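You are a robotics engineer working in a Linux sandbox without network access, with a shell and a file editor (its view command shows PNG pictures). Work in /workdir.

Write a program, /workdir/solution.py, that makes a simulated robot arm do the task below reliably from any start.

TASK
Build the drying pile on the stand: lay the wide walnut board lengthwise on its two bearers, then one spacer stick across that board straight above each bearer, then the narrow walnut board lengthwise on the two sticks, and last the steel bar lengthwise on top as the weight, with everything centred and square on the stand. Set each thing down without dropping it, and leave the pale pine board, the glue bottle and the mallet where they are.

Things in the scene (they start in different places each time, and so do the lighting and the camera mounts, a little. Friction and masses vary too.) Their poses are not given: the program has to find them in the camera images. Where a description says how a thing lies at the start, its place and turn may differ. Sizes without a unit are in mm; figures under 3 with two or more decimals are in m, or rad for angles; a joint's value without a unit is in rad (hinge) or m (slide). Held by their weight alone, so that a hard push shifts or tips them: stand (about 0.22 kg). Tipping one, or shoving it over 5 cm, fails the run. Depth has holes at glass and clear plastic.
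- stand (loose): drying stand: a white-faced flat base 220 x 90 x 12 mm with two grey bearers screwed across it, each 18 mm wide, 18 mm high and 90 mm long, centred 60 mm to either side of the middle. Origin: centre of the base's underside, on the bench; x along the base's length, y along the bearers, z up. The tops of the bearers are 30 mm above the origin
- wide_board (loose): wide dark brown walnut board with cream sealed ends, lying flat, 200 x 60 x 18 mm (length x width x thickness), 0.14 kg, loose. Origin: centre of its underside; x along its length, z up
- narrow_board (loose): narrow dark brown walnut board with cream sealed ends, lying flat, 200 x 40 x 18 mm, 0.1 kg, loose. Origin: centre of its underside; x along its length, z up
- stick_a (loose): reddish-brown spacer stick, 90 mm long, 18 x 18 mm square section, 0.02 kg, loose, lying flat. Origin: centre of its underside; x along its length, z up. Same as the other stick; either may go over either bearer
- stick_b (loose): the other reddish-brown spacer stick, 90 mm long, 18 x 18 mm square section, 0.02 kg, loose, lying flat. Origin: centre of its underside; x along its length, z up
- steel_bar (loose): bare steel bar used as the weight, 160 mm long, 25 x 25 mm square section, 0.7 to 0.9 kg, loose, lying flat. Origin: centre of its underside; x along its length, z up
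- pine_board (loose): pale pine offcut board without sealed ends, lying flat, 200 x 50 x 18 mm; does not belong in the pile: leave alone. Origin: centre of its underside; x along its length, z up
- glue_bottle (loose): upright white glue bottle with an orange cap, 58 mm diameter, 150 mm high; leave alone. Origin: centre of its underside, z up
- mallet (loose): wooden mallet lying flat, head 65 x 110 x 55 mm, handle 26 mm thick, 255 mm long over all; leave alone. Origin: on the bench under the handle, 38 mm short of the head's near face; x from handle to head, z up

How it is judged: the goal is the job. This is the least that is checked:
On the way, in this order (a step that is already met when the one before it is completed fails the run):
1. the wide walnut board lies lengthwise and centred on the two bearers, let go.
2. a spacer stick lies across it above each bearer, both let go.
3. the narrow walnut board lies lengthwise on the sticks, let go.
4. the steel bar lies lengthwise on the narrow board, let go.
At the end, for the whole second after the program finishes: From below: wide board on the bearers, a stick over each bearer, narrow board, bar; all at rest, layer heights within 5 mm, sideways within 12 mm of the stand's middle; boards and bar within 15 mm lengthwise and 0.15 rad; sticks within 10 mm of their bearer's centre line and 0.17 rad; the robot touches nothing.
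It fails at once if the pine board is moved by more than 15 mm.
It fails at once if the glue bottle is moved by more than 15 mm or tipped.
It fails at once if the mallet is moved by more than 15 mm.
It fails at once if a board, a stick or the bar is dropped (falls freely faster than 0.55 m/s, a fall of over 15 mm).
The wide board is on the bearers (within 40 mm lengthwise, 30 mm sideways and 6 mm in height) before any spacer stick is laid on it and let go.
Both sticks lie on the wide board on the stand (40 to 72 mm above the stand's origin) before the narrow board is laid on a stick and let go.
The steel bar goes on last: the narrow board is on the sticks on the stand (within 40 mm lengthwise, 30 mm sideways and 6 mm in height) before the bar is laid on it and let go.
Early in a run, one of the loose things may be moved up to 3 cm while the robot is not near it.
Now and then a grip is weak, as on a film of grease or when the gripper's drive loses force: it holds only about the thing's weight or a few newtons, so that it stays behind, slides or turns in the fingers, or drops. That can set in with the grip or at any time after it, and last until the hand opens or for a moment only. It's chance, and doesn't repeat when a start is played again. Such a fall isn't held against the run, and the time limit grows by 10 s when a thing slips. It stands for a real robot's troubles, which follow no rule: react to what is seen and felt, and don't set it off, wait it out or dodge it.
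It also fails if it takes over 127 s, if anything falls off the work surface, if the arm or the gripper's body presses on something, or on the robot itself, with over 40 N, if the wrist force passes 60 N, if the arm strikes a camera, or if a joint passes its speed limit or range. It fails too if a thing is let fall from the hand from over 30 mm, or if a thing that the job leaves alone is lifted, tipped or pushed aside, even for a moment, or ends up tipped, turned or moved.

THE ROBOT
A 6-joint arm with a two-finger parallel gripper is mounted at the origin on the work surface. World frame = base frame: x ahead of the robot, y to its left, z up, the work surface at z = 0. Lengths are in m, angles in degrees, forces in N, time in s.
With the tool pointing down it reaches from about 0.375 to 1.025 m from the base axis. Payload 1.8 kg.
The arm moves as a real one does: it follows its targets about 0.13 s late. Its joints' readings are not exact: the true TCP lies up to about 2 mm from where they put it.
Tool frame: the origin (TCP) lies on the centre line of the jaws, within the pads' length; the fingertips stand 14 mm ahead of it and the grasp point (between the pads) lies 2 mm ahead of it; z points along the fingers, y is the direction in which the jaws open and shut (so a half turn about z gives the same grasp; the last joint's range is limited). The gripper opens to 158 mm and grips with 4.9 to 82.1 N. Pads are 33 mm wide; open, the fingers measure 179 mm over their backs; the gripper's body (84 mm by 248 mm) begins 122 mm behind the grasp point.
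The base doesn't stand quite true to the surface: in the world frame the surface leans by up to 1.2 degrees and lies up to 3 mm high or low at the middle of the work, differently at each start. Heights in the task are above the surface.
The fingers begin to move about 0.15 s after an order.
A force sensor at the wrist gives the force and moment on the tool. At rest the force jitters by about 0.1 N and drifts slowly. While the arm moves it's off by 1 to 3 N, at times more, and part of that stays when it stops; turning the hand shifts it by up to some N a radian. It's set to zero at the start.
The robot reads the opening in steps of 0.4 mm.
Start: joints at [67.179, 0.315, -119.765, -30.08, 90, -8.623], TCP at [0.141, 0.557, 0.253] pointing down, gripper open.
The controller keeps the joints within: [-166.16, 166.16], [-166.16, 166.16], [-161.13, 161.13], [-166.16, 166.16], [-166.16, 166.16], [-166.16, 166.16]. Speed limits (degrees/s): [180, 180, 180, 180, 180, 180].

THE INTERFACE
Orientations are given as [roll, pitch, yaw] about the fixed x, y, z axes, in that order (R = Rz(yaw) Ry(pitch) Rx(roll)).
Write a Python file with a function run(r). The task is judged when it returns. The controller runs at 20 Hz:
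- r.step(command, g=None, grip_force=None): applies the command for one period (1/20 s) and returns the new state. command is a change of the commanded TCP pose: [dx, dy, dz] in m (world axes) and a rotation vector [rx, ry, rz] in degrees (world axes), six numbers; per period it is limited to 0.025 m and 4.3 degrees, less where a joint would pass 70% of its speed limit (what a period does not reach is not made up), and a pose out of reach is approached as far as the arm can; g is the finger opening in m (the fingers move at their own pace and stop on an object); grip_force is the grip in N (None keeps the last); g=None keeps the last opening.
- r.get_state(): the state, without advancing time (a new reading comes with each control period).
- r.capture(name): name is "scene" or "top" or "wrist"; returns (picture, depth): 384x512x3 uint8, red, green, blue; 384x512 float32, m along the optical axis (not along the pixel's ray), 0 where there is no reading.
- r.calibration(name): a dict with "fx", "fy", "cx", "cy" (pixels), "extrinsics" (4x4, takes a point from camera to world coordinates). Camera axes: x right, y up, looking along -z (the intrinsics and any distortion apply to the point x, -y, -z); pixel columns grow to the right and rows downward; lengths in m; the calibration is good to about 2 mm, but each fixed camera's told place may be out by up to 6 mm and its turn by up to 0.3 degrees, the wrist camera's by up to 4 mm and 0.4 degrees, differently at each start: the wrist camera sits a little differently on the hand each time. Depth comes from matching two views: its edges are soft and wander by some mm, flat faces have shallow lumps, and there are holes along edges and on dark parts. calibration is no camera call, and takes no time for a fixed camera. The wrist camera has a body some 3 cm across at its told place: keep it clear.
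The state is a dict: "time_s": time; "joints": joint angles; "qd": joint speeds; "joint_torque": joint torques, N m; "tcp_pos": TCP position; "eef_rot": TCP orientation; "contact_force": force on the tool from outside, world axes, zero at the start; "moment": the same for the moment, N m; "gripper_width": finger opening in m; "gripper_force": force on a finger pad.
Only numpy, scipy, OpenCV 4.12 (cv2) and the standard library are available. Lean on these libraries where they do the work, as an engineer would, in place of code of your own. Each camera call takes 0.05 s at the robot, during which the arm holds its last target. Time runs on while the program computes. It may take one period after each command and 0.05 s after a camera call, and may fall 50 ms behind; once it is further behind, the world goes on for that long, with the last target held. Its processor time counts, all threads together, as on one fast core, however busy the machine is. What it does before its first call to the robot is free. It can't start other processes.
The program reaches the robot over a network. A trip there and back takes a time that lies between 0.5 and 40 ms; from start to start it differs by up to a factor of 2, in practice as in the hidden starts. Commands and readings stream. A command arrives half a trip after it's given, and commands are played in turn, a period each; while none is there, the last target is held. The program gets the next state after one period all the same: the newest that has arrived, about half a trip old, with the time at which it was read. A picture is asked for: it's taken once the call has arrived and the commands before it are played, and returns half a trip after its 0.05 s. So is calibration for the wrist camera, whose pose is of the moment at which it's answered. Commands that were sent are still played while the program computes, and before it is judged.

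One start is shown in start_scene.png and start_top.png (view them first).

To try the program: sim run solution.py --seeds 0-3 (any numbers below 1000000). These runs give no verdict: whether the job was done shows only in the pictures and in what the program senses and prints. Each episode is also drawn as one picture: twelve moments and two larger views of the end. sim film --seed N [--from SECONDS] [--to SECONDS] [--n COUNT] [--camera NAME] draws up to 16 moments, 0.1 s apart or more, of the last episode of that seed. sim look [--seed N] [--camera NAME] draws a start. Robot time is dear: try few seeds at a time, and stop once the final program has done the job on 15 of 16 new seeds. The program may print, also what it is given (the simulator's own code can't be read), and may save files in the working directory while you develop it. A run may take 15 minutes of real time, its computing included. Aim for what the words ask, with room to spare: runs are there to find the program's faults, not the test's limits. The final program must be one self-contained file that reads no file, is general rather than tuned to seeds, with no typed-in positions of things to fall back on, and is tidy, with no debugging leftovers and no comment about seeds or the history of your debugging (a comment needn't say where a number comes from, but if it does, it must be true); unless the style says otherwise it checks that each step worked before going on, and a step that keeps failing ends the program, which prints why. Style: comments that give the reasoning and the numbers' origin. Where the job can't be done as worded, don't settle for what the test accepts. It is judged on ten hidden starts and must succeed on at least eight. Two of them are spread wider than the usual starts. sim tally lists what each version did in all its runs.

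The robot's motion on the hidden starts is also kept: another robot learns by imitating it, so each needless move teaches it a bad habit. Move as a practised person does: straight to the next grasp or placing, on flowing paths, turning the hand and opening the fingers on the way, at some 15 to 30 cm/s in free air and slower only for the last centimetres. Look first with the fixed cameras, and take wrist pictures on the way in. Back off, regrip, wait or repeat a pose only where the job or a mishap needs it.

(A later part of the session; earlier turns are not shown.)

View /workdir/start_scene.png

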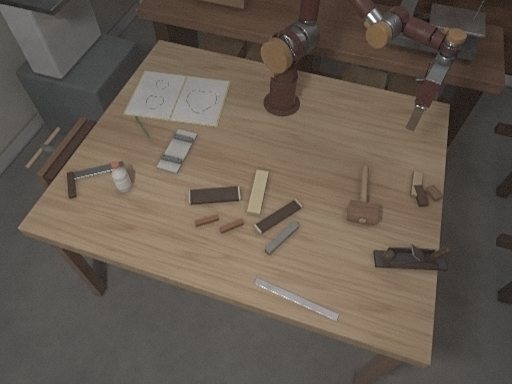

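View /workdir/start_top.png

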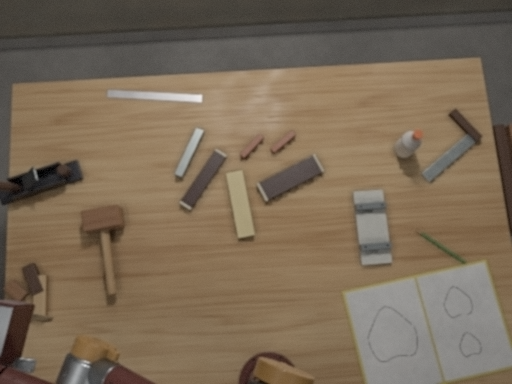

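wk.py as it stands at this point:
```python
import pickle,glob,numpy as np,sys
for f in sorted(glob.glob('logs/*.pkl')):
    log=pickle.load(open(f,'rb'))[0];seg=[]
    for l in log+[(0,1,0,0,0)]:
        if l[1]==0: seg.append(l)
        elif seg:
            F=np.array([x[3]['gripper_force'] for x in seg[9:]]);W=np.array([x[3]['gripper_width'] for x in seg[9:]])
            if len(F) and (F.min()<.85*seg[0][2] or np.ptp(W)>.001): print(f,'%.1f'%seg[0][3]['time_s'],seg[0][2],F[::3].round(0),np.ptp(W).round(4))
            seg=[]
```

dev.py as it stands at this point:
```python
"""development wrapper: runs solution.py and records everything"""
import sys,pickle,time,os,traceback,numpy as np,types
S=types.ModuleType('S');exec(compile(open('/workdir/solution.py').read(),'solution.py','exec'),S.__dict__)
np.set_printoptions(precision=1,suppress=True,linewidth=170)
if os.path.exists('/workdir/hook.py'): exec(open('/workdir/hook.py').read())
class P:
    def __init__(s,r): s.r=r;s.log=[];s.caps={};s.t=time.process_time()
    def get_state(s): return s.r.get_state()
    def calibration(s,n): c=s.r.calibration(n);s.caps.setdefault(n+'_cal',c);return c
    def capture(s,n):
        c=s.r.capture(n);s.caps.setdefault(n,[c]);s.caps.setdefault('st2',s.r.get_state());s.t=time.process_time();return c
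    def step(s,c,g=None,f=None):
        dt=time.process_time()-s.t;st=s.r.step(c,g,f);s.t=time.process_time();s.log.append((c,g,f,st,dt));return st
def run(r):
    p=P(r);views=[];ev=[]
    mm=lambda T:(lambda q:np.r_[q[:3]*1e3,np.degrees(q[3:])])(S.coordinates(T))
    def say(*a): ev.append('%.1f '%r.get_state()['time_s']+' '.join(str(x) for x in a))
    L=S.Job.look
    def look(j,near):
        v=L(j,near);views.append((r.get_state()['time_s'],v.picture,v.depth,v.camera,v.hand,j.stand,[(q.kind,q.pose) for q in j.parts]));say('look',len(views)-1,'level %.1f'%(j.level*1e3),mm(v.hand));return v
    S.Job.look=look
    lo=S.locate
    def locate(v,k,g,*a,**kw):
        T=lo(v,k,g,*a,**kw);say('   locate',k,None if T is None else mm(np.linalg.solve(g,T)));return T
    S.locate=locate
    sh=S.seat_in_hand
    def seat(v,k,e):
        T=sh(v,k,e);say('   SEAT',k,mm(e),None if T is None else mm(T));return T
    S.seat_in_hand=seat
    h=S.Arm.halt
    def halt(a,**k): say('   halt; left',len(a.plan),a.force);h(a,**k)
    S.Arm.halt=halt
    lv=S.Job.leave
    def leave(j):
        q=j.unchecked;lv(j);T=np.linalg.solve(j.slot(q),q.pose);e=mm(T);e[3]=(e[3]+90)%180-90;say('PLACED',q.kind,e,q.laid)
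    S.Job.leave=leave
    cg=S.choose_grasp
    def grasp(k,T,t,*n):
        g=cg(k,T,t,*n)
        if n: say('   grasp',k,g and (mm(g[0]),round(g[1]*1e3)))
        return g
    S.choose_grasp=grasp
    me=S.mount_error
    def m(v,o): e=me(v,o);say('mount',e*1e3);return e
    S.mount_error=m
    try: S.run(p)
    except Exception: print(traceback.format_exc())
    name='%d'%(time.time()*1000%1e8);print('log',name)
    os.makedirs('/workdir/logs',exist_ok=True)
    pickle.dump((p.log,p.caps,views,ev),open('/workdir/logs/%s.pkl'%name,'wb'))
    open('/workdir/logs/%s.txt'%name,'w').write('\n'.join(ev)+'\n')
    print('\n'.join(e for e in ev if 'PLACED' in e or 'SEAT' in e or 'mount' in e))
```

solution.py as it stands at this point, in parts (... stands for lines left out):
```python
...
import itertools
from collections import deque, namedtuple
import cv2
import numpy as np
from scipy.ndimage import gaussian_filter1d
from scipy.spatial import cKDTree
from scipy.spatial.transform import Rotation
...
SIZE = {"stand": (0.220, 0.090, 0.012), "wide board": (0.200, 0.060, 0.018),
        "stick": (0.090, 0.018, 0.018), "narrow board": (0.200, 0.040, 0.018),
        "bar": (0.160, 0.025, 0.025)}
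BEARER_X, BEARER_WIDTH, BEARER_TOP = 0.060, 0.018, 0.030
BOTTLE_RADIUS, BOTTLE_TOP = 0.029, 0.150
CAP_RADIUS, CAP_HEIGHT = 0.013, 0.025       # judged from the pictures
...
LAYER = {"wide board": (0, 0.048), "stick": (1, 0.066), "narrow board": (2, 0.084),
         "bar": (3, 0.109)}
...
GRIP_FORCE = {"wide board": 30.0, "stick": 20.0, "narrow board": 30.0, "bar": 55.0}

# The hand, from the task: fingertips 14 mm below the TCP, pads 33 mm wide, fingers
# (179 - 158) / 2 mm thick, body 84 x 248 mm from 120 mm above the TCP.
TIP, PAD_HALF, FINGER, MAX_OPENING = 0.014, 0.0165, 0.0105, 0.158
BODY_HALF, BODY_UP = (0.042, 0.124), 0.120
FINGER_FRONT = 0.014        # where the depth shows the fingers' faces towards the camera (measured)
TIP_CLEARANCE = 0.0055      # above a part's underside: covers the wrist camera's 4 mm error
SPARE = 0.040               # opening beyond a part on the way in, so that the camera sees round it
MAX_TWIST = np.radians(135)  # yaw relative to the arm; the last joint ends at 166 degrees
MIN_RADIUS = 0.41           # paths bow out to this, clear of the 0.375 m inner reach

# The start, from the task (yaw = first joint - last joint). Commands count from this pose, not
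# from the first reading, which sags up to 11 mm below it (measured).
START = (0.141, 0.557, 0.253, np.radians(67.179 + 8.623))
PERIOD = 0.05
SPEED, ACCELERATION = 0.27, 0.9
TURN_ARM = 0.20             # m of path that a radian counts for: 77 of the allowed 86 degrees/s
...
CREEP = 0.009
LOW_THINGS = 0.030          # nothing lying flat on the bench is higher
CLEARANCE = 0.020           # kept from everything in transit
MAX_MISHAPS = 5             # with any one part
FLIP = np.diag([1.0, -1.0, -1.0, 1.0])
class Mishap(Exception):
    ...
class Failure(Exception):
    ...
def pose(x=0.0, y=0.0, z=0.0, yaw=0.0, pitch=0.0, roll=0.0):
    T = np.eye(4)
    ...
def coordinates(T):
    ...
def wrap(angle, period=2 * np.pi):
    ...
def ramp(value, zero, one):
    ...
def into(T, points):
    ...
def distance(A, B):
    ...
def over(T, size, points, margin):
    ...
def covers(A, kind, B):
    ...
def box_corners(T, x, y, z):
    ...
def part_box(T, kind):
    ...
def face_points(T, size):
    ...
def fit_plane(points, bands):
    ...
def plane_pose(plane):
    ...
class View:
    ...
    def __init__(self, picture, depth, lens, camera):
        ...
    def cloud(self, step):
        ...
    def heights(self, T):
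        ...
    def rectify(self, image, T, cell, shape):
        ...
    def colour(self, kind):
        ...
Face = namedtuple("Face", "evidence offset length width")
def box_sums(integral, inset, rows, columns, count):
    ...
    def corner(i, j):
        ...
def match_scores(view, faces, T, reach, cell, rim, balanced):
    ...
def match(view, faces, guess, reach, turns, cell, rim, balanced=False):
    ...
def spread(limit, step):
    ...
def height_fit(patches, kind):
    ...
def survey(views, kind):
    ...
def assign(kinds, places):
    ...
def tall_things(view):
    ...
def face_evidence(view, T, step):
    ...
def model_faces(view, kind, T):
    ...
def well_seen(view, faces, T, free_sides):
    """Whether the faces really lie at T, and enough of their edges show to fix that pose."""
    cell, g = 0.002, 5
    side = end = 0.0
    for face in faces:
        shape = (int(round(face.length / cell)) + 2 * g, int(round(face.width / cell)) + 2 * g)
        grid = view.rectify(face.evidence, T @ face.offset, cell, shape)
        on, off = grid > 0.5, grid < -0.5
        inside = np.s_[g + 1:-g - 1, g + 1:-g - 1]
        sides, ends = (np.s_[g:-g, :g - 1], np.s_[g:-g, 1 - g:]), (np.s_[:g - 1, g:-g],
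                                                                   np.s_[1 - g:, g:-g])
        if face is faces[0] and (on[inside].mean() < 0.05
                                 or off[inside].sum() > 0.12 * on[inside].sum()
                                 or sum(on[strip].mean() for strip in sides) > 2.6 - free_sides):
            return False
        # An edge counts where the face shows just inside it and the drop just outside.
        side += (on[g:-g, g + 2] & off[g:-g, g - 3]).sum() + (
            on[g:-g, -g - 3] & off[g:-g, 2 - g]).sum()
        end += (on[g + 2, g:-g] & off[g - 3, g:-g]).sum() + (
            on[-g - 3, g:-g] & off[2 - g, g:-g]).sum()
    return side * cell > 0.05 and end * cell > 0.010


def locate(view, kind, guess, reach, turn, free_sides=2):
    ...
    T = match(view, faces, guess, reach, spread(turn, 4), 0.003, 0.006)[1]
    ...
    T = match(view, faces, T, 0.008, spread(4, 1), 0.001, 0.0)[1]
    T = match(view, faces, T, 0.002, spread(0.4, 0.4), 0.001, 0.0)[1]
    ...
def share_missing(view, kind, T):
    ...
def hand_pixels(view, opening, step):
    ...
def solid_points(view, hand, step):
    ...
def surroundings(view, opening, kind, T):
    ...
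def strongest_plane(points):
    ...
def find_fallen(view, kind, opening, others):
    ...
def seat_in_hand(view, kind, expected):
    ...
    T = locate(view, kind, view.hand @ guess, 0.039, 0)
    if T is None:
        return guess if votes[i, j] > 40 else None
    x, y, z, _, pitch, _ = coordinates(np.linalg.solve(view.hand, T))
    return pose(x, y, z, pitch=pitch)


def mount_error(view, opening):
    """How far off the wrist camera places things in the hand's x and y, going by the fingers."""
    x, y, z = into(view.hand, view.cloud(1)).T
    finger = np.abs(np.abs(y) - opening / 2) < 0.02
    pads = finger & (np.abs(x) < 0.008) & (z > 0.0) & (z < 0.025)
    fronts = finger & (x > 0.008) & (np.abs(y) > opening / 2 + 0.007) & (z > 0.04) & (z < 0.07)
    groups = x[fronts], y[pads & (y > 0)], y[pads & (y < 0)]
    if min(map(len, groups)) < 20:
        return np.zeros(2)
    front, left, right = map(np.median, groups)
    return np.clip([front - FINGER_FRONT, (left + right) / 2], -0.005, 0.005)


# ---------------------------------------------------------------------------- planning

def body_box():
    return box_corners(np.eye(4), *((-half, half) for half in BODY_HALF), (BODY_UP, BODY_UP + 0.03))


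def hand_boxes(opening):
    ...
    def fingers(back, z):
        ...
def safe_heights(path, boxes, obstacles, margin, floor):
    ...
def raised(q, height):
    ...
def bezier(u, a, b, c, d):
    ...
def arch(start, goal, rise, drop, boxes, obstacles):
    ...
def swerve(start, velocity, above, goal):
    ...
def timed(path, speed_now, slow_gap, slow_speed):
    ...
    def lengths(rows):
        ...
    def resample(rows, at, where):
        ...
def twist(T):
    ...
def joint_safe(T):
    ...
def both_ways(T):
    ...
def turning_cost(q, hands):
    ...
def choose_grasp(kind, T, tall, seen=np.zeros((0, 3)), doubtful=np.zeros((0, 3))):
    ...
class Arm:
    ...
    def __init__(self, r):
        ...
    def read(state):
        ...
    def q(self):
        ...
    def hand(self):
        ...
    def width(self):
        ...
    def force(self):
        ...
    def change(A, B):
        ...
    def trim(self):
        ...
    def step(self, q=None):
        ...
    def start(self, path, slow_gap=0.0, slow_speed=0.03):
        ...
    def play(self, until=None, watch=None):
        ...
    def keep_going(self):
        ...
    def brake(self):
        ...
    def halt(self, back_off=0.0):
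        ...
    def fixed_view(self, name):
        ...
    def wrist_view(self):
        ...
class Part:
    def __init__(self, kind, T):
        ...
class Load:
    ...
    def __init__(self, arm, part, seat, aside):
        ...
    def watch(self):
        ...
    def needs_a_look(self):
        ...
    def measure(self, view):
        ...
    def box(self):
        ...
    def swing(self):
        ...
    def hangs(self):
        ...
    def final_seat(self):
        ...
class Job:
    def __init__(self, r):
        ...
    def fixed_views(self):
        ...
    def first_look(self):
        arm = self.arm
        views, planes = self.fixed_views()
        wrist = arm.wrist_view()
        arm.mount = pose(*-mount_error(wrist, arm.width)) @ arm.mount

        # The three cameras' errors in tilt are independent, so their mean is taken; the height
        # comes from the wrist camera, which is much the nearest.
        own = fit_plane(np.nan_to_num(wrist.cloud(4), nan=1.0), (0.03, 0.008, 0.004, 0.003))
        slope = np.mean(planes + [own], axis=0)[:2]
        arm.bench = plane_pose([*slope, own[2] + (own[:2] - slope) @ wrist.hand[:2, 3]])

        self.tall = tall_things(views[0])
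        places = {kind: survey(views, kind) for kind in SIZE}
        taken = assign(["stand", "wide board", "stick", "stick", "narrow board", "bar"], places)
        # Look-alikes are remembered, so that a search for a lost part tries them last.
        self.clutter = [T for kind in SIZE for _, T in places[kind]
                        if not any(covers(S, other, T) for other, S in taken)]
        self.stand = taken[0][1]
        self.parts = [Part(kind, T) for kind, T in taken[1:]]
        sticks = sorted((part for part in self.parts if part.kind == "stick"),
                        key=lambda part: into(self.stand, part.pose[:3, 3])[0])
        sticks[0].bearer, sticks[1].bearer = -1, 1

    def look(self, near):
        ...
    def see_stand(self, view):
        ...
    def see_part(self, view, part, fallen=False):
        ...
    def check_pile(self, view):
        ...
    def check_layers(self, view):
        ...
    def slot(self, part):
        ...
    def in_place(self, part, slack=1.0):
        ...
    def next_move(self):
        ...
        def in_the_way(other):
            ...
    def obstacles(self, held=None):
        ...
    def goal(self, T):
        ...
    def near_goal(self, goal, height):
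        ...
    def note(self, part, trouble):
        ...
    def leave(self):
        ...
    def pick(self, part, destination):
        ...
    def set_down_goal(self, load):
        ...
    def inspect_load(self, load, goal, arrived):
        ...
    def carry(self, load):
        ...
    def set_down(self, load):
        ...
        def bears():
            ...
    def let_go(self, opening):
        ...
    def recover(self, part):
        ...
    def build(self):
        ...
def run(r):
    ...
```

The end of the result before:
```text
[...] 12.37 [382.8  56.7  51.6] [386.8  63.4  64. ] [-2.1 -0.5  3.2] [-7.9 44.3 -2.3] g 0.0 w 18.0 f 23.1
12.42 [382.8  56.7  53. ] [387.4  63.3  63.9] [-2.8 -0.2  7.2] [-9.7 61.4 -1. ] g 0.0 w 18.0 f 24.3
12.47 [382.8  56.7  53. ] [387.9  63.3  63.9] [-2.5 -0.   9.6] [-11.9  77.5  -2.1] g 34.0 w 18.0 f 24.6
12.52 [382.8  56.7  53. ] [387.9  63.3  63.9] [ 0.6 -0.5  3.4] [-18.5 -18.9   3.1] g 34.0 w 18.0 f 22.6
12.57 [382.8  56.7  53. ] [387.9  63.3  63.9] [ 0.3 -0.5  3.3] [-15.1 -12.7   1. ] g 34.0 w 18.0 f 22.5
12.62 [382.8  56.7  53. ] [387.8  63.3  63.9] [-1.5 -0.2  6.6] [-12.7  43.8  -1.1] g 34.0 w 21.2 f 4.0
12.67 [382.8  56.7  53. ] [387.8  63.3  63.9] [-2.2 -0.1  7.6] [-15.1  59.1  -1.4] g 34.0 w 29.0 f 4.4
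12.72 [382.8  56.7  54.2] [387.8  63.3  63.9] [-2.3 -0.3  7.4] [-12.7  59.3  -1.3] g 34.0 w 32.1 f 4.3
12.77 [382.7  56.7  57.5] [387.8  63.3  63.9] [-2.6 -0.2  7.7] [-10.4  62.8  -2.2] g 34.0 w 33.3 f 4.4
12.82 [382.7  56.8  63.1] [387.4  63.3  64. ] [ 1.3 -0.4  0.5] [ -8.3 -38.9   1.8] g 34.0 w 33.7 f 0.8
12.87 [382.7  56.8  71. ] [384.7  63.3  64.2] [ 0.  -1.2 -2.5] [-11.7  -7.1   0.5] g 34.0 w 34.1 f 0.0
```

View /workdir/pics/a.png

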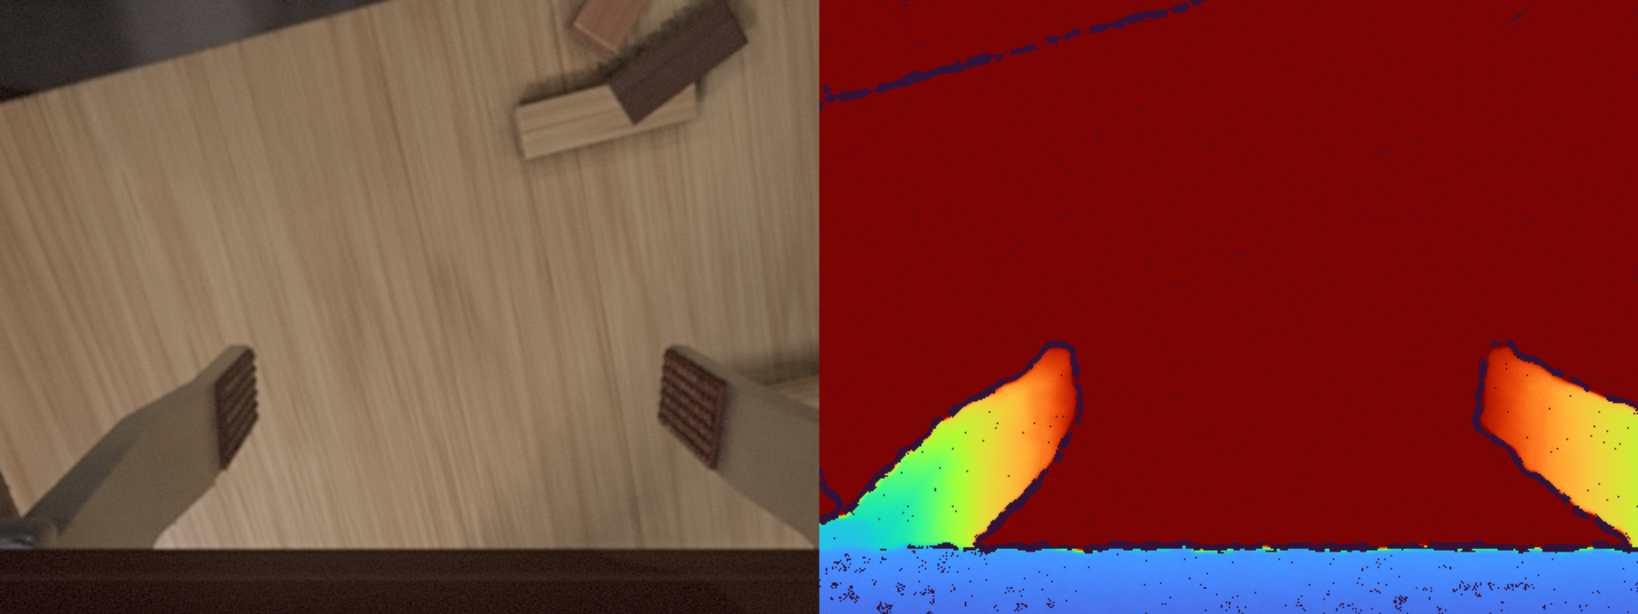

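```bash
cd /workdir && cat > t9.py <<'E'
import pickle,glob,numpy as np,solution as S,cv2
np.set_printoptions(precision=1,suppress=True,linewidth=170)
def views():
    for f in sorted(glob.glob('data/cap*.pkl'))+['logs/203.pkl']:
        d=pickle.load(open(f,'rb'))
        if isinstance(d,tuple): d=d[1]
        hand=S.Arm.read(d['st2']);cal=d['wrist_cal']
        v=S.View(*d['wrist'][0],cal,cal['extrinsics']@S.FLIP);v.hand=hand
        yield f,v,d['st2']['gripper_width']
if __name__=='__main__':
  R=[];ims=[]
  for f,v,o in views():
    e=S.mount_error(v,o)
    x,y,z=(S.into(v.hand,v.cloud(1))-[*e,0]).T
    rgb=np.log(cv2.GaussianBlur(v.picture.astype('f4'),(0,0),1)+1).reshape(-1,3)
    red=rgb[:,0]-rgb[:,1]
    face=(np.abs(np.abs(y)-o/2)<.005)&(np.abs(x)<.010)&(z>-.03)&(z<.04)
    row=[]
    for s in (1,-1):
        m=face&(y*s>0)
        ref=np.median(red[m&(z>.027)]);pad=np.median(red[m&(np.abs(z)<.006)])
        row+=[np.percentile(z[m],1), np.percentile(z[m&(red>(ref+pad)/2)],98),np.median(np.abs(y[m&(np.abs(z)<.01)]))-o/2,(pad-ref)/100]
    body=(z>.13)&(z<.16)&(np.abs(y)<.03)
    R.append(np.r_[row,np.median(x[body]),np.nanpercentile(z[(np.abs(y)<.02)&(z>.08)],1),e]*1e3)
    if len(ims)<4:
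        im=np.zeros((300,300,3),'u1');m=(y<0)&(np.abs(y+o/2)<.02)&(np.abs(x)<.03)&(z>-.02)&(z<.04)
        for a,b,c in zip(x[m],z[m],v.picture.reshape(-1,3)[m]): cv2.circle(im,(int(150+a*5000),int(200-b*5000)),3,tuple(int(min(255,2*k)) for k in c[::-1]),-1)
        ims.append(im)
  R=np.array(R);print(R[-8:]);print(R.mean(0));print(R.std(0));print(R.min(0),R.max(0));np.set_printoptions(precision=2);print(np.corrcoef(R.T))
  cv2.imwrite('pics/a.png',np.hstack(ims))
E
python3 t9.py
```

View /workdir/pics/a.png

```text
[[-17.8  31.2  -0.1   1.2 -13.4  30.3  -0.4   3.9  23.8 121.6  -1.9  -3.1]
 [-17.3  34.1   0.4  -0.1 -12.9  33.6   0.5   0.1  23.8 118.   -1.2  -1.4]
 [-13.8  35.7  -0.1  -0.4  -9.   34.9   0.1  -0.   23.8 124.7   3.5  -1.3]
 [-15.4  33.9   0.6  -0.1 -10.9  33.3   0.4   0.1  24.6 120.7   0.7   2. ]
 [-16.5  34.1  -0.1  -0.3 -10.9  33.1   0.    0.   23.9 121.   -0.5  -2.6]
 [-16.2  36.3   0.2  -0.4 -10.6  35.1   0.2   0.1  23.5 113.2  -0.8  -2.1]
 [-14.9  33.5   0.3  -0.1 -11.8  33.7   0.8  -0.4  24.9 124.2  -0.7  -4.2]
 [-18.   29.8   0.9   0.9 -16.1  27.4   1.2   2.3  23.6 122.5   0.1  -2.5]]
[-17.4  31.9   0.2   0.9 -13.3  31.3   0.2   2.3  24.2 120.4   0.2  -1.8]
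[2.3 2.  0.3 1.4 2.4 2.1 0.4 2.4 0.7 4.3 1.6 1.5]
[-23.2  27.3  -0.5  -0.4 -18.3  27.   -0.6  -0.5  23.3 109.7  -3.3  -5. ] [-12.   36.5   0.9   6.5  -9.   36.    1.2   8.3  26.3 128.4   3.8   2. ]
[[ 1.    0.61 -0.11 -0.45  0.63  0.66  0.04 -0.16 -0.03 -0.16 -0.13  0.02]
 [ 0.61  1.   -0.37 -0.64  0.75  0.94 -0.24 -0.24 -0.02 -0.21  0.03  0.03]
 [-0.11 -0.37  1.   -0.03 -0.39 -0.41  0.49 -0.12 -0.12 -0.08 -0.16  0.13]
 [-0.45 -0.64 -0.03  1.   -0.31 -0.51  0.21  0.21  0.19  0.1   0.12 -0.12]
 [ 0.63  0.75 -0.39 -0.31  1.    0.79 -0.02 -0.07  0.03 -0.29 -0.15 -0.18]
 [ 0.66  0.94 -0.41 -0.51  0.79  1.   -0.12 -0.31  0.1  -0.2   0.02 -0.04]
 [ 0.04 -0.24  0.49  0.21 -0.02 -0.12  1.   -0.03  0.05  0.   -0.15 -0.15]
 [-0.16 -0.24 -0.12  0.21 -0.07 -0.31 -0.03  1.   -0.12  0.   -0.02  0.04]
 [-0.03 -0.02 -0.12  0.19  0.03  0.1   0.05 -0.12  1.    0.33  0.13 -0.57]
 [-0.16 -0.21 -0.08  0.1  -0.29 -0.2   0.    0.    0.33  1.    0.46  0.03]
 [-0.13  0.03 -0.16  0.12 -0.15  0.02 -0.15 -0.02  0.13  0.46  1.    0.3 ]
 [ 0.02  0.03  0.13 -0.12 -0.18 -0.04 -0.15  0.04 -0.57  0.03  0.3   1.  ]]
/workdir/t9.py:27: RuntimeWarning: overflow encountered in scalar multiply
  for a,b,c in zip(x[m],z[m],v.picture.reshape(-1,3)[m]): cv2.circle(im,(int(150+a*5000),int(200-b*5000)),3,tuple(int(min(255,2*k)) for k in c[::-1]),-1)
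```

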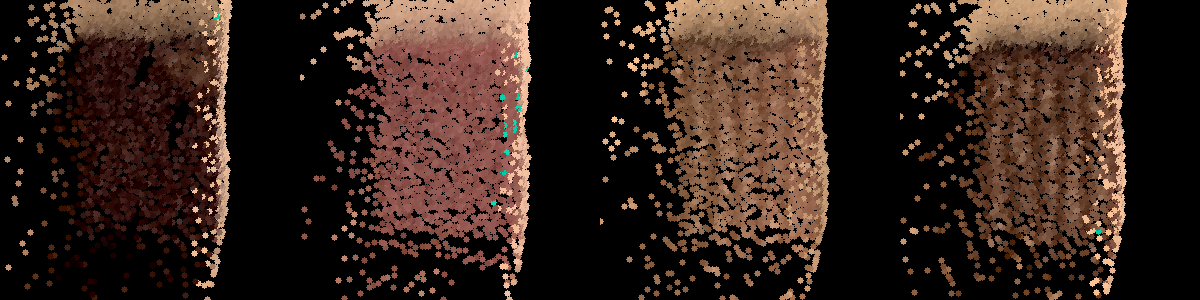

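```bash
cd /workdir && cat > t10.py <<'E'
import pickle,glob,numpy as np,solution as S,cv2,os
np.set_printoptions(precision=1,suppress=True,linewidth=170)
def edge(v,o):
    e=S.mount_error(v,o)
    x,y,z=(S.into(v.hand,v.cloud(1))-[*e,0]).T
    rgb=np.log(v.picture.astype('f4')+1).reshape(-1,3)
    out=[]
    for s in (1,-1):
        m=(np.abs(y*s-o/2)<.005)&(np.abs(x)<.010)&(z>.018)&(z<.046)
        order=np.argsort(z[m]);c=rgb[m][order];n=len(c);k=np.arange(1,n)
        cs=np.cumsum(c-c.mean(0),0)[:-1]
        sc=(cs**2).sum(1)/(k*(n-k))
        out.append(z[m][order][sc.argmax()])
    return np.array(out)*1e3
if __name__=='__main__':
 for f in sorted(glob.glob('logs/*.pkl'),key=os.path.getmtime):
    try: log,caps,views,ev=pickle.load(open(f,'rb'))
    except Exception: continue
    if 'wrist' not in caps: continue
    hand=S.Arm.read(caps['st2']);cal=caps['wrist_cal']
    v=S.View(*caps['wrist'][0],cal,cal['extrinsics']@S.FLIP);v.hand=hand
    g=np.array([l[1] if l[1] is not None else 1 for l in log]);F=np.array([l[3]['contact_force'][2] for l in log])
    ks=[k for k in range(1,len(g)) if g[k]==0 and g[k-1]>0]
    bumps=[np.median(F[k+4:k+8])-np.median(F[k-10:k-3]) for k in ks]
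    seats=[float(e.split('] [')[1].split()[2]) for e in ev if 'SEAT' in e and '] [' in e]
    print(f[5:-4],edge(v,caps['st2']['gripper_width']),np.array(bumps[:6]),np.array(seats[:5]))
E
python3 t10.py
```

```text
16702580 [35.5 33.4] [1.4 0.7 1.5 2.1 1.3] [ 0.8 -1.9 -4.2 -2.2  4.3]
16919209 [31.5 32.3] [1.  0.1 0.1 0.6 1.1] [-2.1 -2.  -1.7 -1.4  6.6]
16923761 [34.2 34.1] [ 0.7  0.1  0.2 -0.3  0.3  0.8] [-2.3 -1.2 -1.  -0.9 -0.9]
16941707 [33.8 34.1] [2.6 0.6 0.7 0.7 0.6 0.6] [-1.7 -1.1 -1.3 -1.4 -1.8]
16954321 [32.6 31.7] [-0.5  0.4  0.6  0.7 -0.  -0.2] [ 0.4  0.4 -0.4 -0.  -1.5]
16992573 [37.1 36.8] [ 0.7 -0.1  0.9  0.3  0.8  0.5] [-2.1 -2.  -1.8 -2.2 -1.8]
17000103 [31.5 30.7] [-0.4  0.5  0.6  0.8  0.5  0.1] [-0.9 -0.3 -3.9  0.3 -0.1]
17334999 [31.8 30.8] [ 1.   0.6  1.1  0.4 -0.6] [-0.4  0.6 -0.3  0.5  6.8]
17336808 [34.3 34.1] [1.2 0.6 0.1 0.3 0.9] [-1.2 -1.1 -1.  -0.1  6.8]
17347334 [33.2 33.9] [0.1 0.4 0.1 0.8 0.8] [0.4 0.4 1.2 1.1 8.1]
17349516 [33.7 33.7] [0.2 0.7 0.1 0.3 1.1] [-1.3 -0.4 -0.8 -0.2  6.2]
17389876 [37.5 36.5] [1.5 0.6 0.3 0.4 1. ] [-2.5 -1.7  0.2  1.3  7.8]
17403644 [31.4 31.4] [1.2 1.3 0.3 0.8 0.4 0.7] [-2.3 -1.1 -1.7 -0.8  6.6]
17448558 [35.5 35.2] [0.8 1.6] []
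17462905 [36.6 37.3] [0.7 0.9] [-12.1]
17473208 [35.  34.7] [-1.1  0.5] []
17492930 [35.1 35.5] [4.4 3.6 0.5 9.8 0.  0.3] [-2.6 -1.  -0.8 -0.7 -1.1]
17496139 [37.  36.4] [1.9 0.4 0.6] [-0.8]
17511953 [34.5 34.7] [-0.  -0.1 -0.4  0.3  0.4  0.5] [ 0.7  0.2  0.9 -0.4 -0.5]
17884321 [33.5 32.4] [ 1.6 -0.5] []
17945470 [35.3 34.4] [0.7 1.3 0.1 1.2 1.2 0.2] [-2.3 -2.2 -1.7 -1.9 -0.4]
17946971 [35.5 35.2] [ 1.   1.2  0.8  0.2  0.9 -0.5] [-1.4 -0.7  0.6 -1.5 -2.4]
17952991 [35.  34.7] [0.7 1.3 1.  0.6 0.7 0.5] [-2.8 -2.  -1.8 -0.7 -0.7]
17976402 [36.6 37.3] [ 0.3  0.6  0.4  1.1  3.4 -0.3] [-2.3 -1.3 -0.6  0.  -0.4]
18012924 [35.7 35.4] [ 0.4 -0.3  0.8  0.9  0.5 -1.4] [ -2.1  -2.2 -11.8  -0.3  -2.4]
18345542 [31.8 30.8] [ 8.9  1.8  0.3 -0.3  0.9  1.3] [-44.4 -40.1  -5.8  -5.8  -0.8]
18350372 [33.2 33.9] [ 4.6  0.1  0.5  0.7  0.  -0. ] [-29.  -26.3  -1.1  -1.1  -1.1]
18370157 [33.7 33.7] [ 3.4  1.   1.1 -0.7  0.2  0.7] [-30.4 -30.7  -3.6  -2.6  -2.2]
203 [30.4 29.6] [5.1 9.1 6.7 6.5 9.9 4.7] []
```

```bash
cd /workdir && cat > t11.py <<'E'
from t9 import *
from t10 import edge
E=np.array([edge(v,o) for f,v,o in views()])
print(E.T);print(E.mean(),E.mean(1).std(),(E[:,0]-E[:,1]).mean(),(E[:,0]-E[:,1]).std(),np.abs(E[:,0]-E[:,1]).max(), np.sort(E.mean(1)))
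E
python3 t11.py; cat ed.py
```

```text
[[35.1 34.2 34.  32.3 30.1 36.4 30.7 34.3 33.6 31.1 27.7 31.3 33.2 34.5 33.1 32.8 31.6 30.7 34.  31.6 33.8 32.6 32.6 29.1 29.1 32.1 31.3 33.5 32.2 34.5 34.7 30.5 31.1
  32.4 33.6 30.2 32.1 33.4 31.9 32.1 31.8 34.3 33.2 33.7 37.5 31.4 35.5 36.6 35.  35.1 37.  34.5 30.4]
 [33.2 33.8 33.9 32.  29.8 36.3 29.8 34.  34.  31.8 28.8 31.7 32.  35.4 34.7 32.5 32.7 31.9 33.6 32.9 32.6 33.7 30.  27.9 30.7 31.4 31.8 33.2 30.4 32.5 34.5 29.2 30.
  33.5 33.5 28.9 32.6 33.1 32.6 33.3 30.8 34.1 33.9 33.7 36.5 31.4 35.2 37.3 34.7 35.5 36.4 34.7 29.6]]
32.78507050096295 2.029324159333944 0.13636851107161002 0.9625067384830728 2.5472433034994886 [28.2 28.5 29.6 29.9 29.9 29.9 30.  30.2 30.5 31.3 31.3 31.3 31.3 31.4 31.5 31.5 31.6 31.7 32.1 32.1 32.2 32.3 32.3 32.6 32.7 32.7 32.9 33.2 33.2 33.2 33.3 33.5 33.5
 33.5 33.7 33.8 33.8 33.9 34.  34.  34.1 34.2 34.2 34.6 34.6 34.9 34.9 35.3 35.4 36.3 36.7 36.9 37. ]
s=open('/workdir/solution.py').read()
def rep(a,b):
    global s
    assert s.count(a)==1,(s.count(a),a)
    s=s.replace(a,b)
def between(a,b,new):
    global s
    assert s.count(a)==1,(s.count(a),a)
    i=s.index(a);j=s.index(b,i);s=s[:i]+new+s[j:]
def save(): open('/workdir/solution.py','w').write(s)
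```

```bash
cd /workdir && python3 - <<'E'
from ed import *
rep('''TIP_CLEARANCE = 0.0055      # above a part's underside: covers the wrist camera's 4 mm error
''','''PAD_TOP = 0.035             # the pads' upper edge (measured in pictures and by touching the bench)
TIP_CLEARANCE = 0.0055      # above a part's underside, so that the part lands before the fingertips
''')
between('def mount_error(view, opening):','# ---------------------------------------------------------------------------- planning','''def colour_step(z, colours):
    """The z that best splits the samples into two colours (Otsu's criterion)."""
    order = z.argsort()
    sums = np.cumsum(colours[order] - colours.mean(0), axis=0)[:-1]
    below = np.arange(1, len(z))
    return z[order][((sums ** 2).sum(1) / (below * below[::-1])).argmax()]


def mount_error(view, opening):
    """How far off the wrist camera places things in the hand's frame, going by the fingers.

    Its told place is not good enough: a few mm too low, and the fingertips land with the part.
    """
    x, y, z = into(view.hand, view.cloud(1)).T
    finger = np.abs(np.abs(y) - opening / 2) < 0.02
    pads = finger & (np.abs(x) < 0.008) & (z > 0.0) & (z < 0.025)
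    fronts = finger & (x > 0.008) & (np.abs(y) > opening / 2 + 0.007) & (z > 0.04) & (z < 0.07)
    groups = x[fronts], y[pads & (y > 0)], y[pads & (y < 0)]
    if min(map(len, groups)) < 20:
        return np.zeros(3)
    front, left, right = map(np.median, groups)
    dx, dy = front - FINGER_FRONT, (left + right) / 2

    # The height comes from where pad meets finger, provided that the two fingers agree on it.
    colours = np.log(view.picture.reshape(-1, 3) + 1.0)
    strips = [(np.abs(x - dx) < 0.010) & (np.abs(y - side) < 0.005) & (z > 0.018) & (z < 0.046)
              for side in (left, right)]
    edges = [colour_step(z[strip], colours[strip]) for strip in strips if strip.sum() > 20]
    dz = np.mean(edges) - PAD_TOP if len(edges) == 2 and np.ptp(edges) < 0.004 else 0.0
    return np.clip([dx, dy, dz], [-0.005, -0.005, -0.008], 0.005)


''')
rep('''        arm.mount = pose(*-mount_error(wrist, arm.width)) @ arm.mount
''','''        arm.mount = pose(*-mount_error(wrist, arm.width)) @ arm.mount
        wrist.camera = wrist.hand @ arm.mount
''')
rep('''        sides, ends = (np.s_[g:-g, :g - 1], np.s_[g:-g, 1 - g:]), (np.s_[:g - 1, g:-g],
                                                                   np.s_[1 - g:, g:-g])
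''','''        sides = np.s_[g:-g, :g - 1], np.s_[g:-g, 1 - g:]
''')
save()
E
cat > t11.py <<'E'
from t9 import *
E=np.array([S.mount_error(v,o) for f,v,o in views()])*1e3
print(np.sort(E[:,2]),E[-1],E.mean(0))
E
python3 t11.py; python3 -m pyflakes solution.py
sed -i 's/pickle.dump((p.log,p.caps,views,ev)/pickle.dump((p.log,p.caps,views[:36],ev)/' dev.py
```

```text
[-6.8 -6.5 -5.4 -5.1 -5.1 -5.1 -5.  -4.8 -4.5 -3.7 -3.7 -3.7 -3.7 -3.6 -3.5 -3.5 -3.4 -3.3 -2.9 -2.9 -2.8 -2.7 -2.7 -2.4 -2.3 -2.3 -2.1 -1.8 -1.8 -1.8 -1.7 -1.5 -1.5
 -1.5 -1.3 -1.2 -1.2 -1.1 -1.  -1.  -0.9 -0.8 -0.8 -0.4 -0.4 -0.1 -0.1  0.3  0.4  1.3  1.7  1.9  2. ] [ 0.1 -2.5 -5. ] [ 0.2 -1.8 -2.2]
```

```bash
cd /workdir && sed -i 's/^TIP_CLEARANCE = 0.0055      #/TIP_CLEARANCE = 0.006       #/' solution.py && grep -n "^TIP_CL" solution.py && sim run dev.py --seeds 203 && python3 t10.py | tail -1
```

```text
46:TIP_CLEARANCE = 0.006       # above a part's underside, so that the part lands before the fingertips
seed 203: ran (32.77 s, 0.23 s of it while the program computed)
  peaks (forces smoothed over 0.04 s; joint_speed as a share of its limit): {'wrist_N': 14.55, 'joint_speed': 0.35}
  printed:
    The pile is built and checked.
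    log 19178847
    0.2 mount [-0.7 -2.4 -6.8]
    5.7    SEAT wide board [-20.   0.  -2.   0.  -0.   0.] [-23.   -0.   -5.4   0.    0.3   0. ]
    7.7 PLACED wide board [1.4 1.9 0.4 0.4 0.  0. ] True
    11.2    SEAT stick [ 0.  0. -2.  0. -0.  0.] [ 0.  -0.  -0.4  0.   0.1  0. ]
    13.2 PLACED stick [ 0.5  0.1  0.8  0.6 -0.   0. ] True
    17.1    SEAT stick [ 0.  0. -2.  0. -0.  0.] [ 0.   0.  -0.6  0.   0.1  0. ]
    19.1 PLACED stick [ 0.3  0.1  0.4  0.4 -0.   0. ] True
    23.6    SEAT narrow board [ 0.  0. -2.  0. -0.  0.] [ 1.  -0.  -0.2  0.  -0.2  0. ]
    25.6 PLACED narrow board [1.3 1.2 0.6 0.  0.  0. ] True
    29.3    SEAT bar [ 0.  0.  5.  0. -0.  0.] [-0.2 -0.   5.9  0.  -0.2  0. ]
    31.5 PLACED bar [ 2.1  1.3  0.6 -0.  -0.   0. ] True
seed 203 drawn, picture: /workdir/pics/film_75_203.png
1 run
Traceback (most recent call last):
  File "/workdir/t10.py", line 26, in <module>
    print(f[5:-4],edge(v,caps['st2']['gripper_width']),np.array(bumps[:6]),np.array(seats[:5]))
                  ~~~~^^^^^^^^^^^^^^^^^^^^^^^^^^^^^^^^
  File "/workdir/t10.py", line 5, in edge
    x,y,z=(S.into(v.hand,v.cloud(1))-[*e,0]).T
           ~~~~~~~~~~~~~~~~~~~~~~~~~^~~~~~~
ValueError: operands could not be broadcast together with shapes (196608,3) (4,)
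```

```bash
cd /workdir && sim run solution.py --seeds 204-207
cat > ends.py <<'E'
import sys,glob,cv2,numpy as np,os
o=[]
for s in sys.argv[1:]:
    f=max(glob.glob('pics/film_*_%s.png'%s),key=os.path.getmtime);im=cv2.imread(f)
    a=np.hstack([im[725:1055,180:470],cv2.resize(im[675:,600:],(440,330))]);cv2.putText(a,s,(5,22),0,.8,(255,255,255),2);o.append(a)
cv2.imwrite('pics/a.png',np.vstack([np.hstack(o[i:i+2]) for i in range(0,len(o),2)]))
E
python3 ends.py 204 205 206 207
```

View /workdir/pics/a.png

```text
seed 204: ran (36.55 s, 0.21 s of it while the program computed)
  peaks (forces smoothed over 0.04 s; joint_speed as a share of its limit): {'wrist_N': 11.43, 'joint_speed': 0.4}
  printed:
    The pile is built and checked.
seed 205: ran (34.64 s, 0.2 s of it while the program computed)
  peaks (forces smoothed over 0.04 s; joint_speed as a share of its limit): {'wrist_N': 14.29, 'joint_speed': 0.43}
  printed:
    The pile is built and checked.
seed 206: ran (39.36 s, 0.21 s of it while the program computed)
  peaks (forces smoothed over 0.04 s; joint_speed as a share of its limit): {'wrist_N': 11.32, 'joint_speed': 0.37}
  printed:
    The pile is built and checked.
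seed 207: ran (38.15 s, 0.31 s of it while the program computed)
  peaks (forces smoothed over 0.04 s; joint_speed as a share of its limit): {'wrist_N': 13.09, 'joint_speed': 0.45}
  printed:
    The pile is built and checked.
seed 204 drawn, picture: /workdir/pics/film_79_204.png
seed 205 drawn, picture: /workdir/pics/film_79_205.png
seed 206 drawn, picture: /workdir/pics/film_79_206.png
seed 207 drawn, picture: /workdir/pics/film_79_207.png
4 run
```

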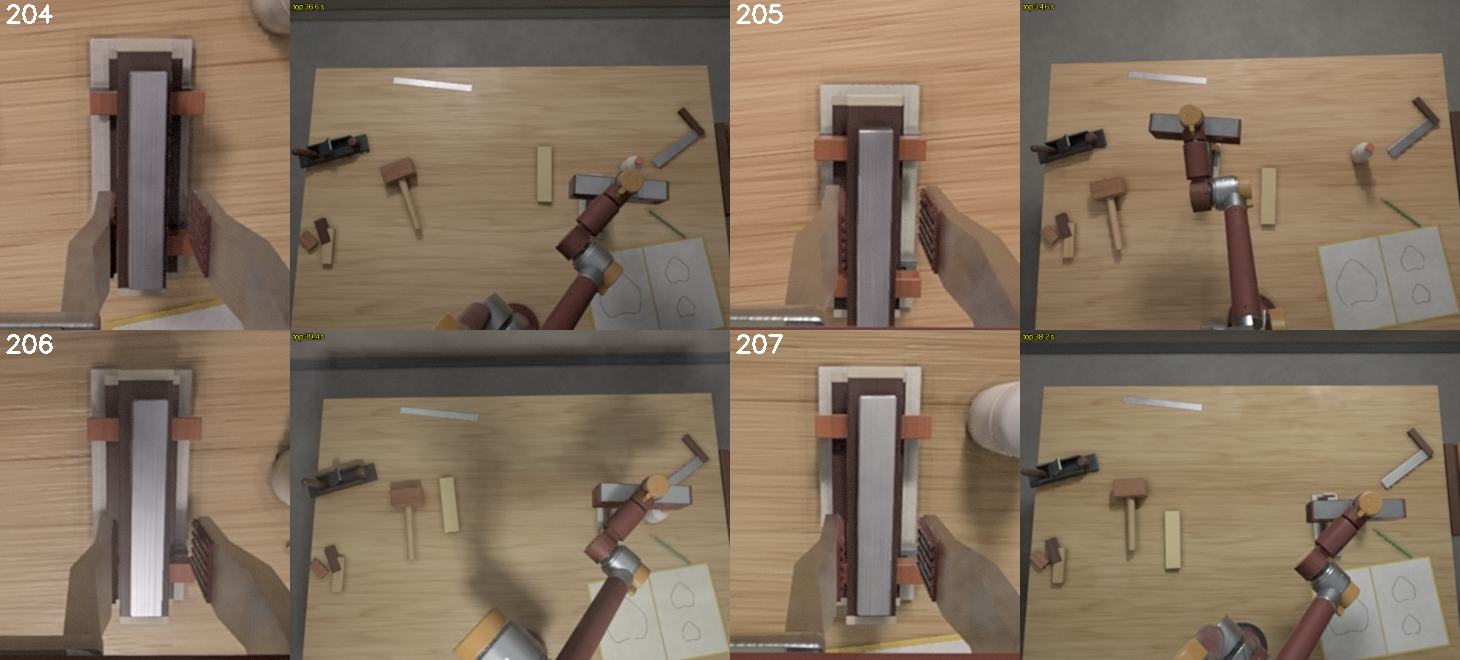

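```bash
cd /workdir && sim run solution.py --seeds 208-213 | grep -v drawn; python3 ends.py 208 209 210 211 212 213; sim tally | tail -1
```

View /workdir/pics/a.png

```text
seed 208: ran (35.3 s, 0.25 s of it while the program computed)
  peaks (forces smoothed over 0.04 s; joint_speed as a share of its limit): {'wrist_N': 11.97, 'joint_speed': 0.45}
  printed:
    The pile is built and checked.
seed 209: ran (39.45 s, 0.25 s of it while the program computed)
  peaks (forces smoothed over 0.04 s; joint_speed as a share of its limit): {'wrist_N': 12.18, 'joint_speed': 0.42}
  printed:
    11.8 s, stick: slipped out of the fingers
    The pile is built and checked.
seed 210: ran (34.55 s, 0.23 s of it while the program computed)
  peaks (forces smoothed over 0.04 s; joint_speed as a share of its limit): {'wrist_N': 13.98, 'joint_speed': 0.43}
  printed:
    The pile is built and checked.
seed 211: ran (40.65 s, 0.18 s of it while the program computed)
  peaks (forces smoothed over 0.04 s; joint_speed as a share of its limit): {'wrist_N': 11.49, 'joint_speed': 0.42}
  printed:
    4.4 s, wide board: slipped out of the fingers
    The pile is built and checked.
seed 212: ran (36.37 s, 0.29 s of it while the program computed)
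  peaks (forces smoothed over 0.04 s; joint_speed as a share of its limit): {'wrist_N': 11.04, 'joint_speed': 0.43}
  printed:
    The pile is built and checked.
seed 213: ran (36.78 s, 0.19 s of it while the program computed)
  peaks (forces smoothed over 0.04 s; joint_speed as a share of its limit): {'wrist_N': 11.35, 'joint_speed': 0.41}
  printed:
    The pile is built and checked.
6 run
version 8, solution.py as it stands: 10 runs, on seeds 204-213; peak wrist force 14 N, highest fall 0 mm, largest shift of a thing to be left alone 0 mm
```

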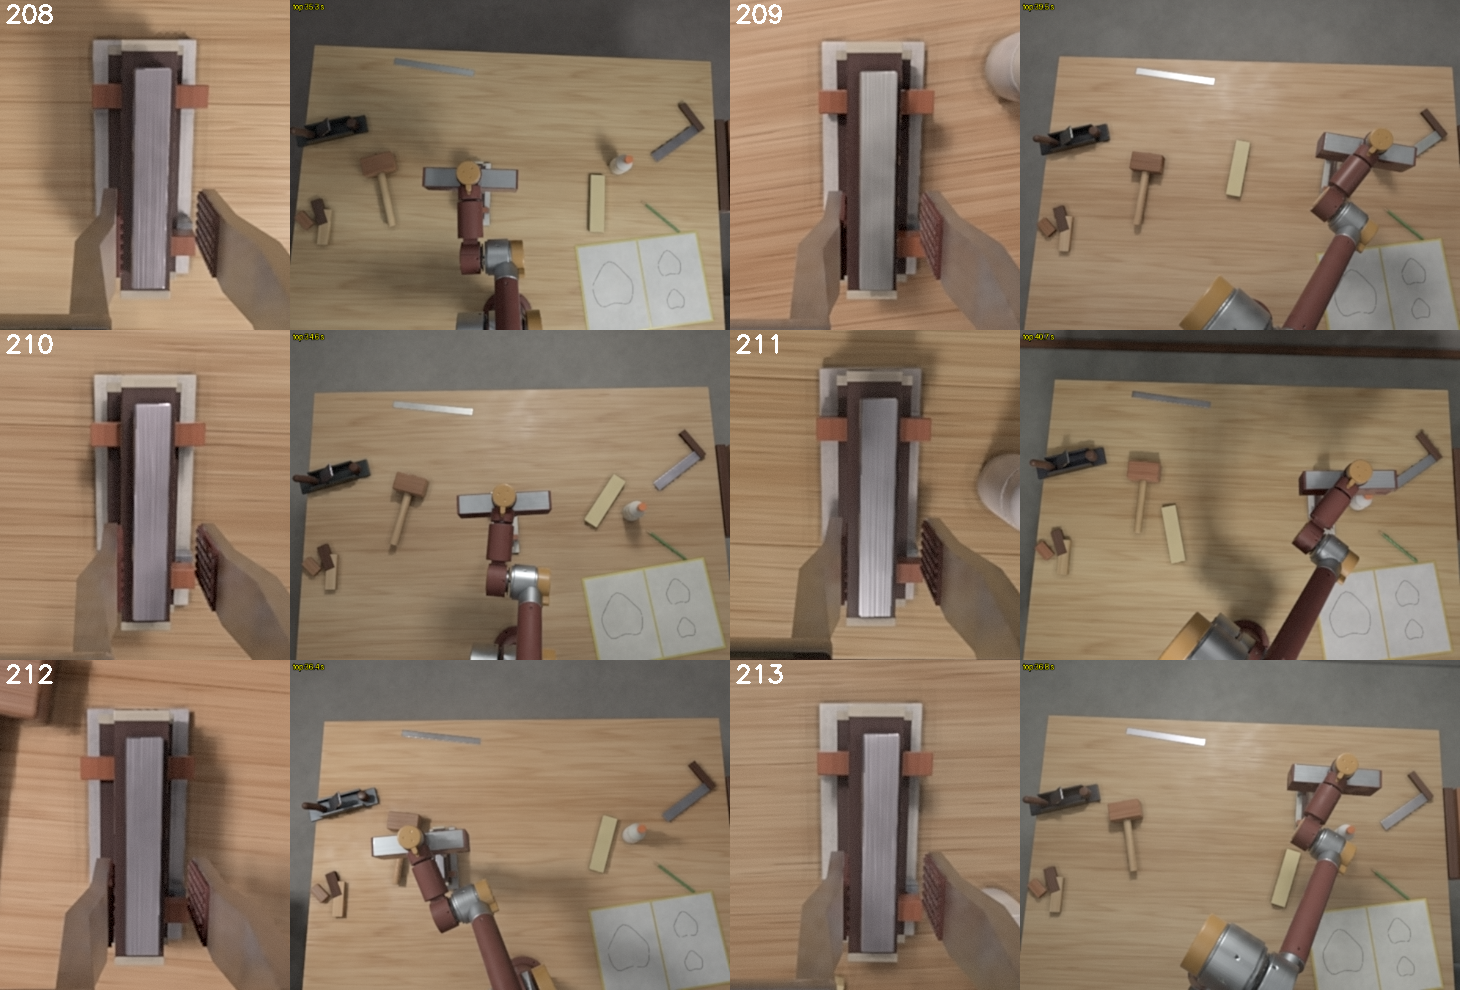

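```bash
cd /workdir && sim run solution.py --seeds 214-219 | grep -v drawn; python3 ends.py 214 215 216 217 218 219; sim tally | tail -4
```

View /workdir/pics/a.png

```text
seed 214: ran (34.28 s, 0.18 s of it while the program computed)
  peaks (forces smoothed over 0.04 s; joint_speed as a share of its limit): {'wrist_N': 11.34, 'joint_speed': 0.42}
  printed:
    The pile is built and checked.
seed 215: ran (39.67 s, 0.17 s of it while the program computed)
  peaks (forces smoothed over 0.04 s; joint_speed as a share of its limit): {'wrist_N': 12.79, 'joint_speed': 0.25}
  printed:
    The pile is built and checked.
seed 216: ran (34.68 s, 0.18 s of it while the program computed)
  peaks (forces smoothed over 0.04 s; joint_speed as a share of its limit): {'wrist_N': 11.99, 'joint_speed': 0.33}
  printed:
    The pile is built and checked.
seed 217: ran (36.62 s, 0.27 s of it while the program computed)
  peaks (forces smoothed over 0.04 s; joint_speed as a share of its limit): {'wrist_N': 14.41, 'joint_speed': 0.35}
  printed:
    The pile is built and checked.
seed 218: ran (38.13 s, 0.28 s of it while the program computed)
  peaks (forces smoothed over 0.04 s; joint_speed as a share of its limit): {'wrist_N': 11.94, 'joint_speed': 0.38}
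  printed:
    The pile is built and checked.
seed 219: ran (38.14 s, 0.2 s of it while the program computed)
  peaks (forces smoothed over 0.04 s; joint_speed as a share of its limit): {'wrist_N': 11.4, 'joint_speed': 0.37}
  printed:
    The pile is built and checked.
6 run
version 5, dev.py: 4 runs, on seeds 8-10,203; peak wrist force 34 N, highest fall 22 mm, largest shift of a thing to be left alone 0 mm
version 6, solution.py: 4 runs, on seeds 200-203; peak wrist force 23 N, highest fall 0 mm, largest shift of a thing to be left alone 0 mm
version 7, dev.py: 1 runs, on seeds 203; peak wrist force 15 N, highest fall 0 mm, largest shift of a thing to be left alone 0 mm
version 8, solution.py as it stands: 16 runs, on seeds 204-219; peak wrist force 14 N, highest fall 0 mm, largest shift of a thing to be left alone 0 mm
```

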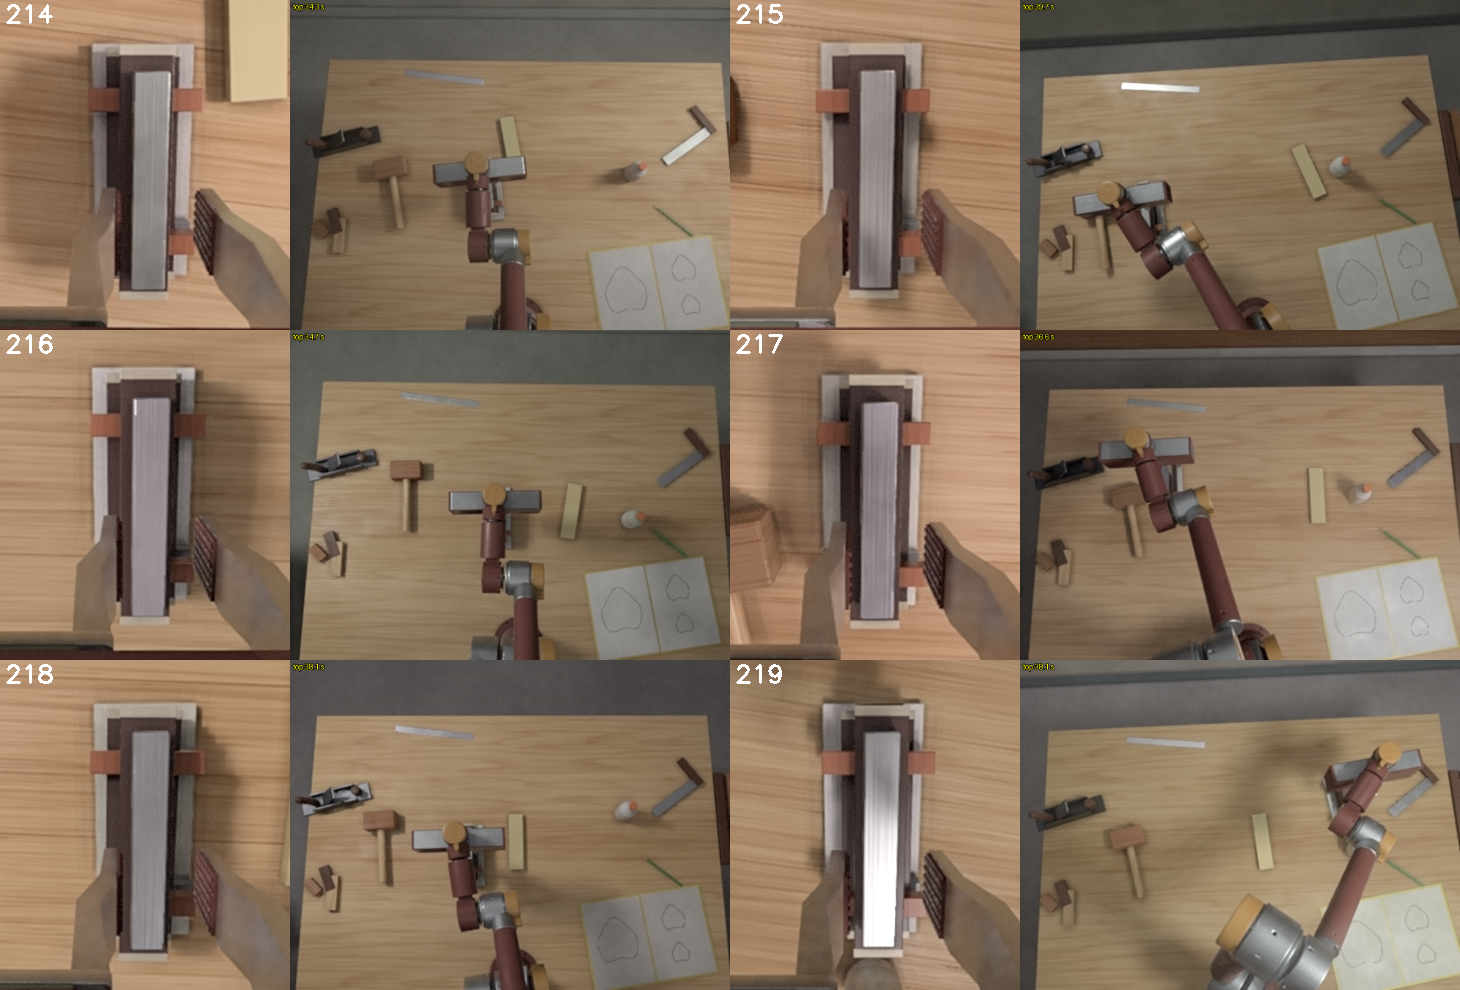

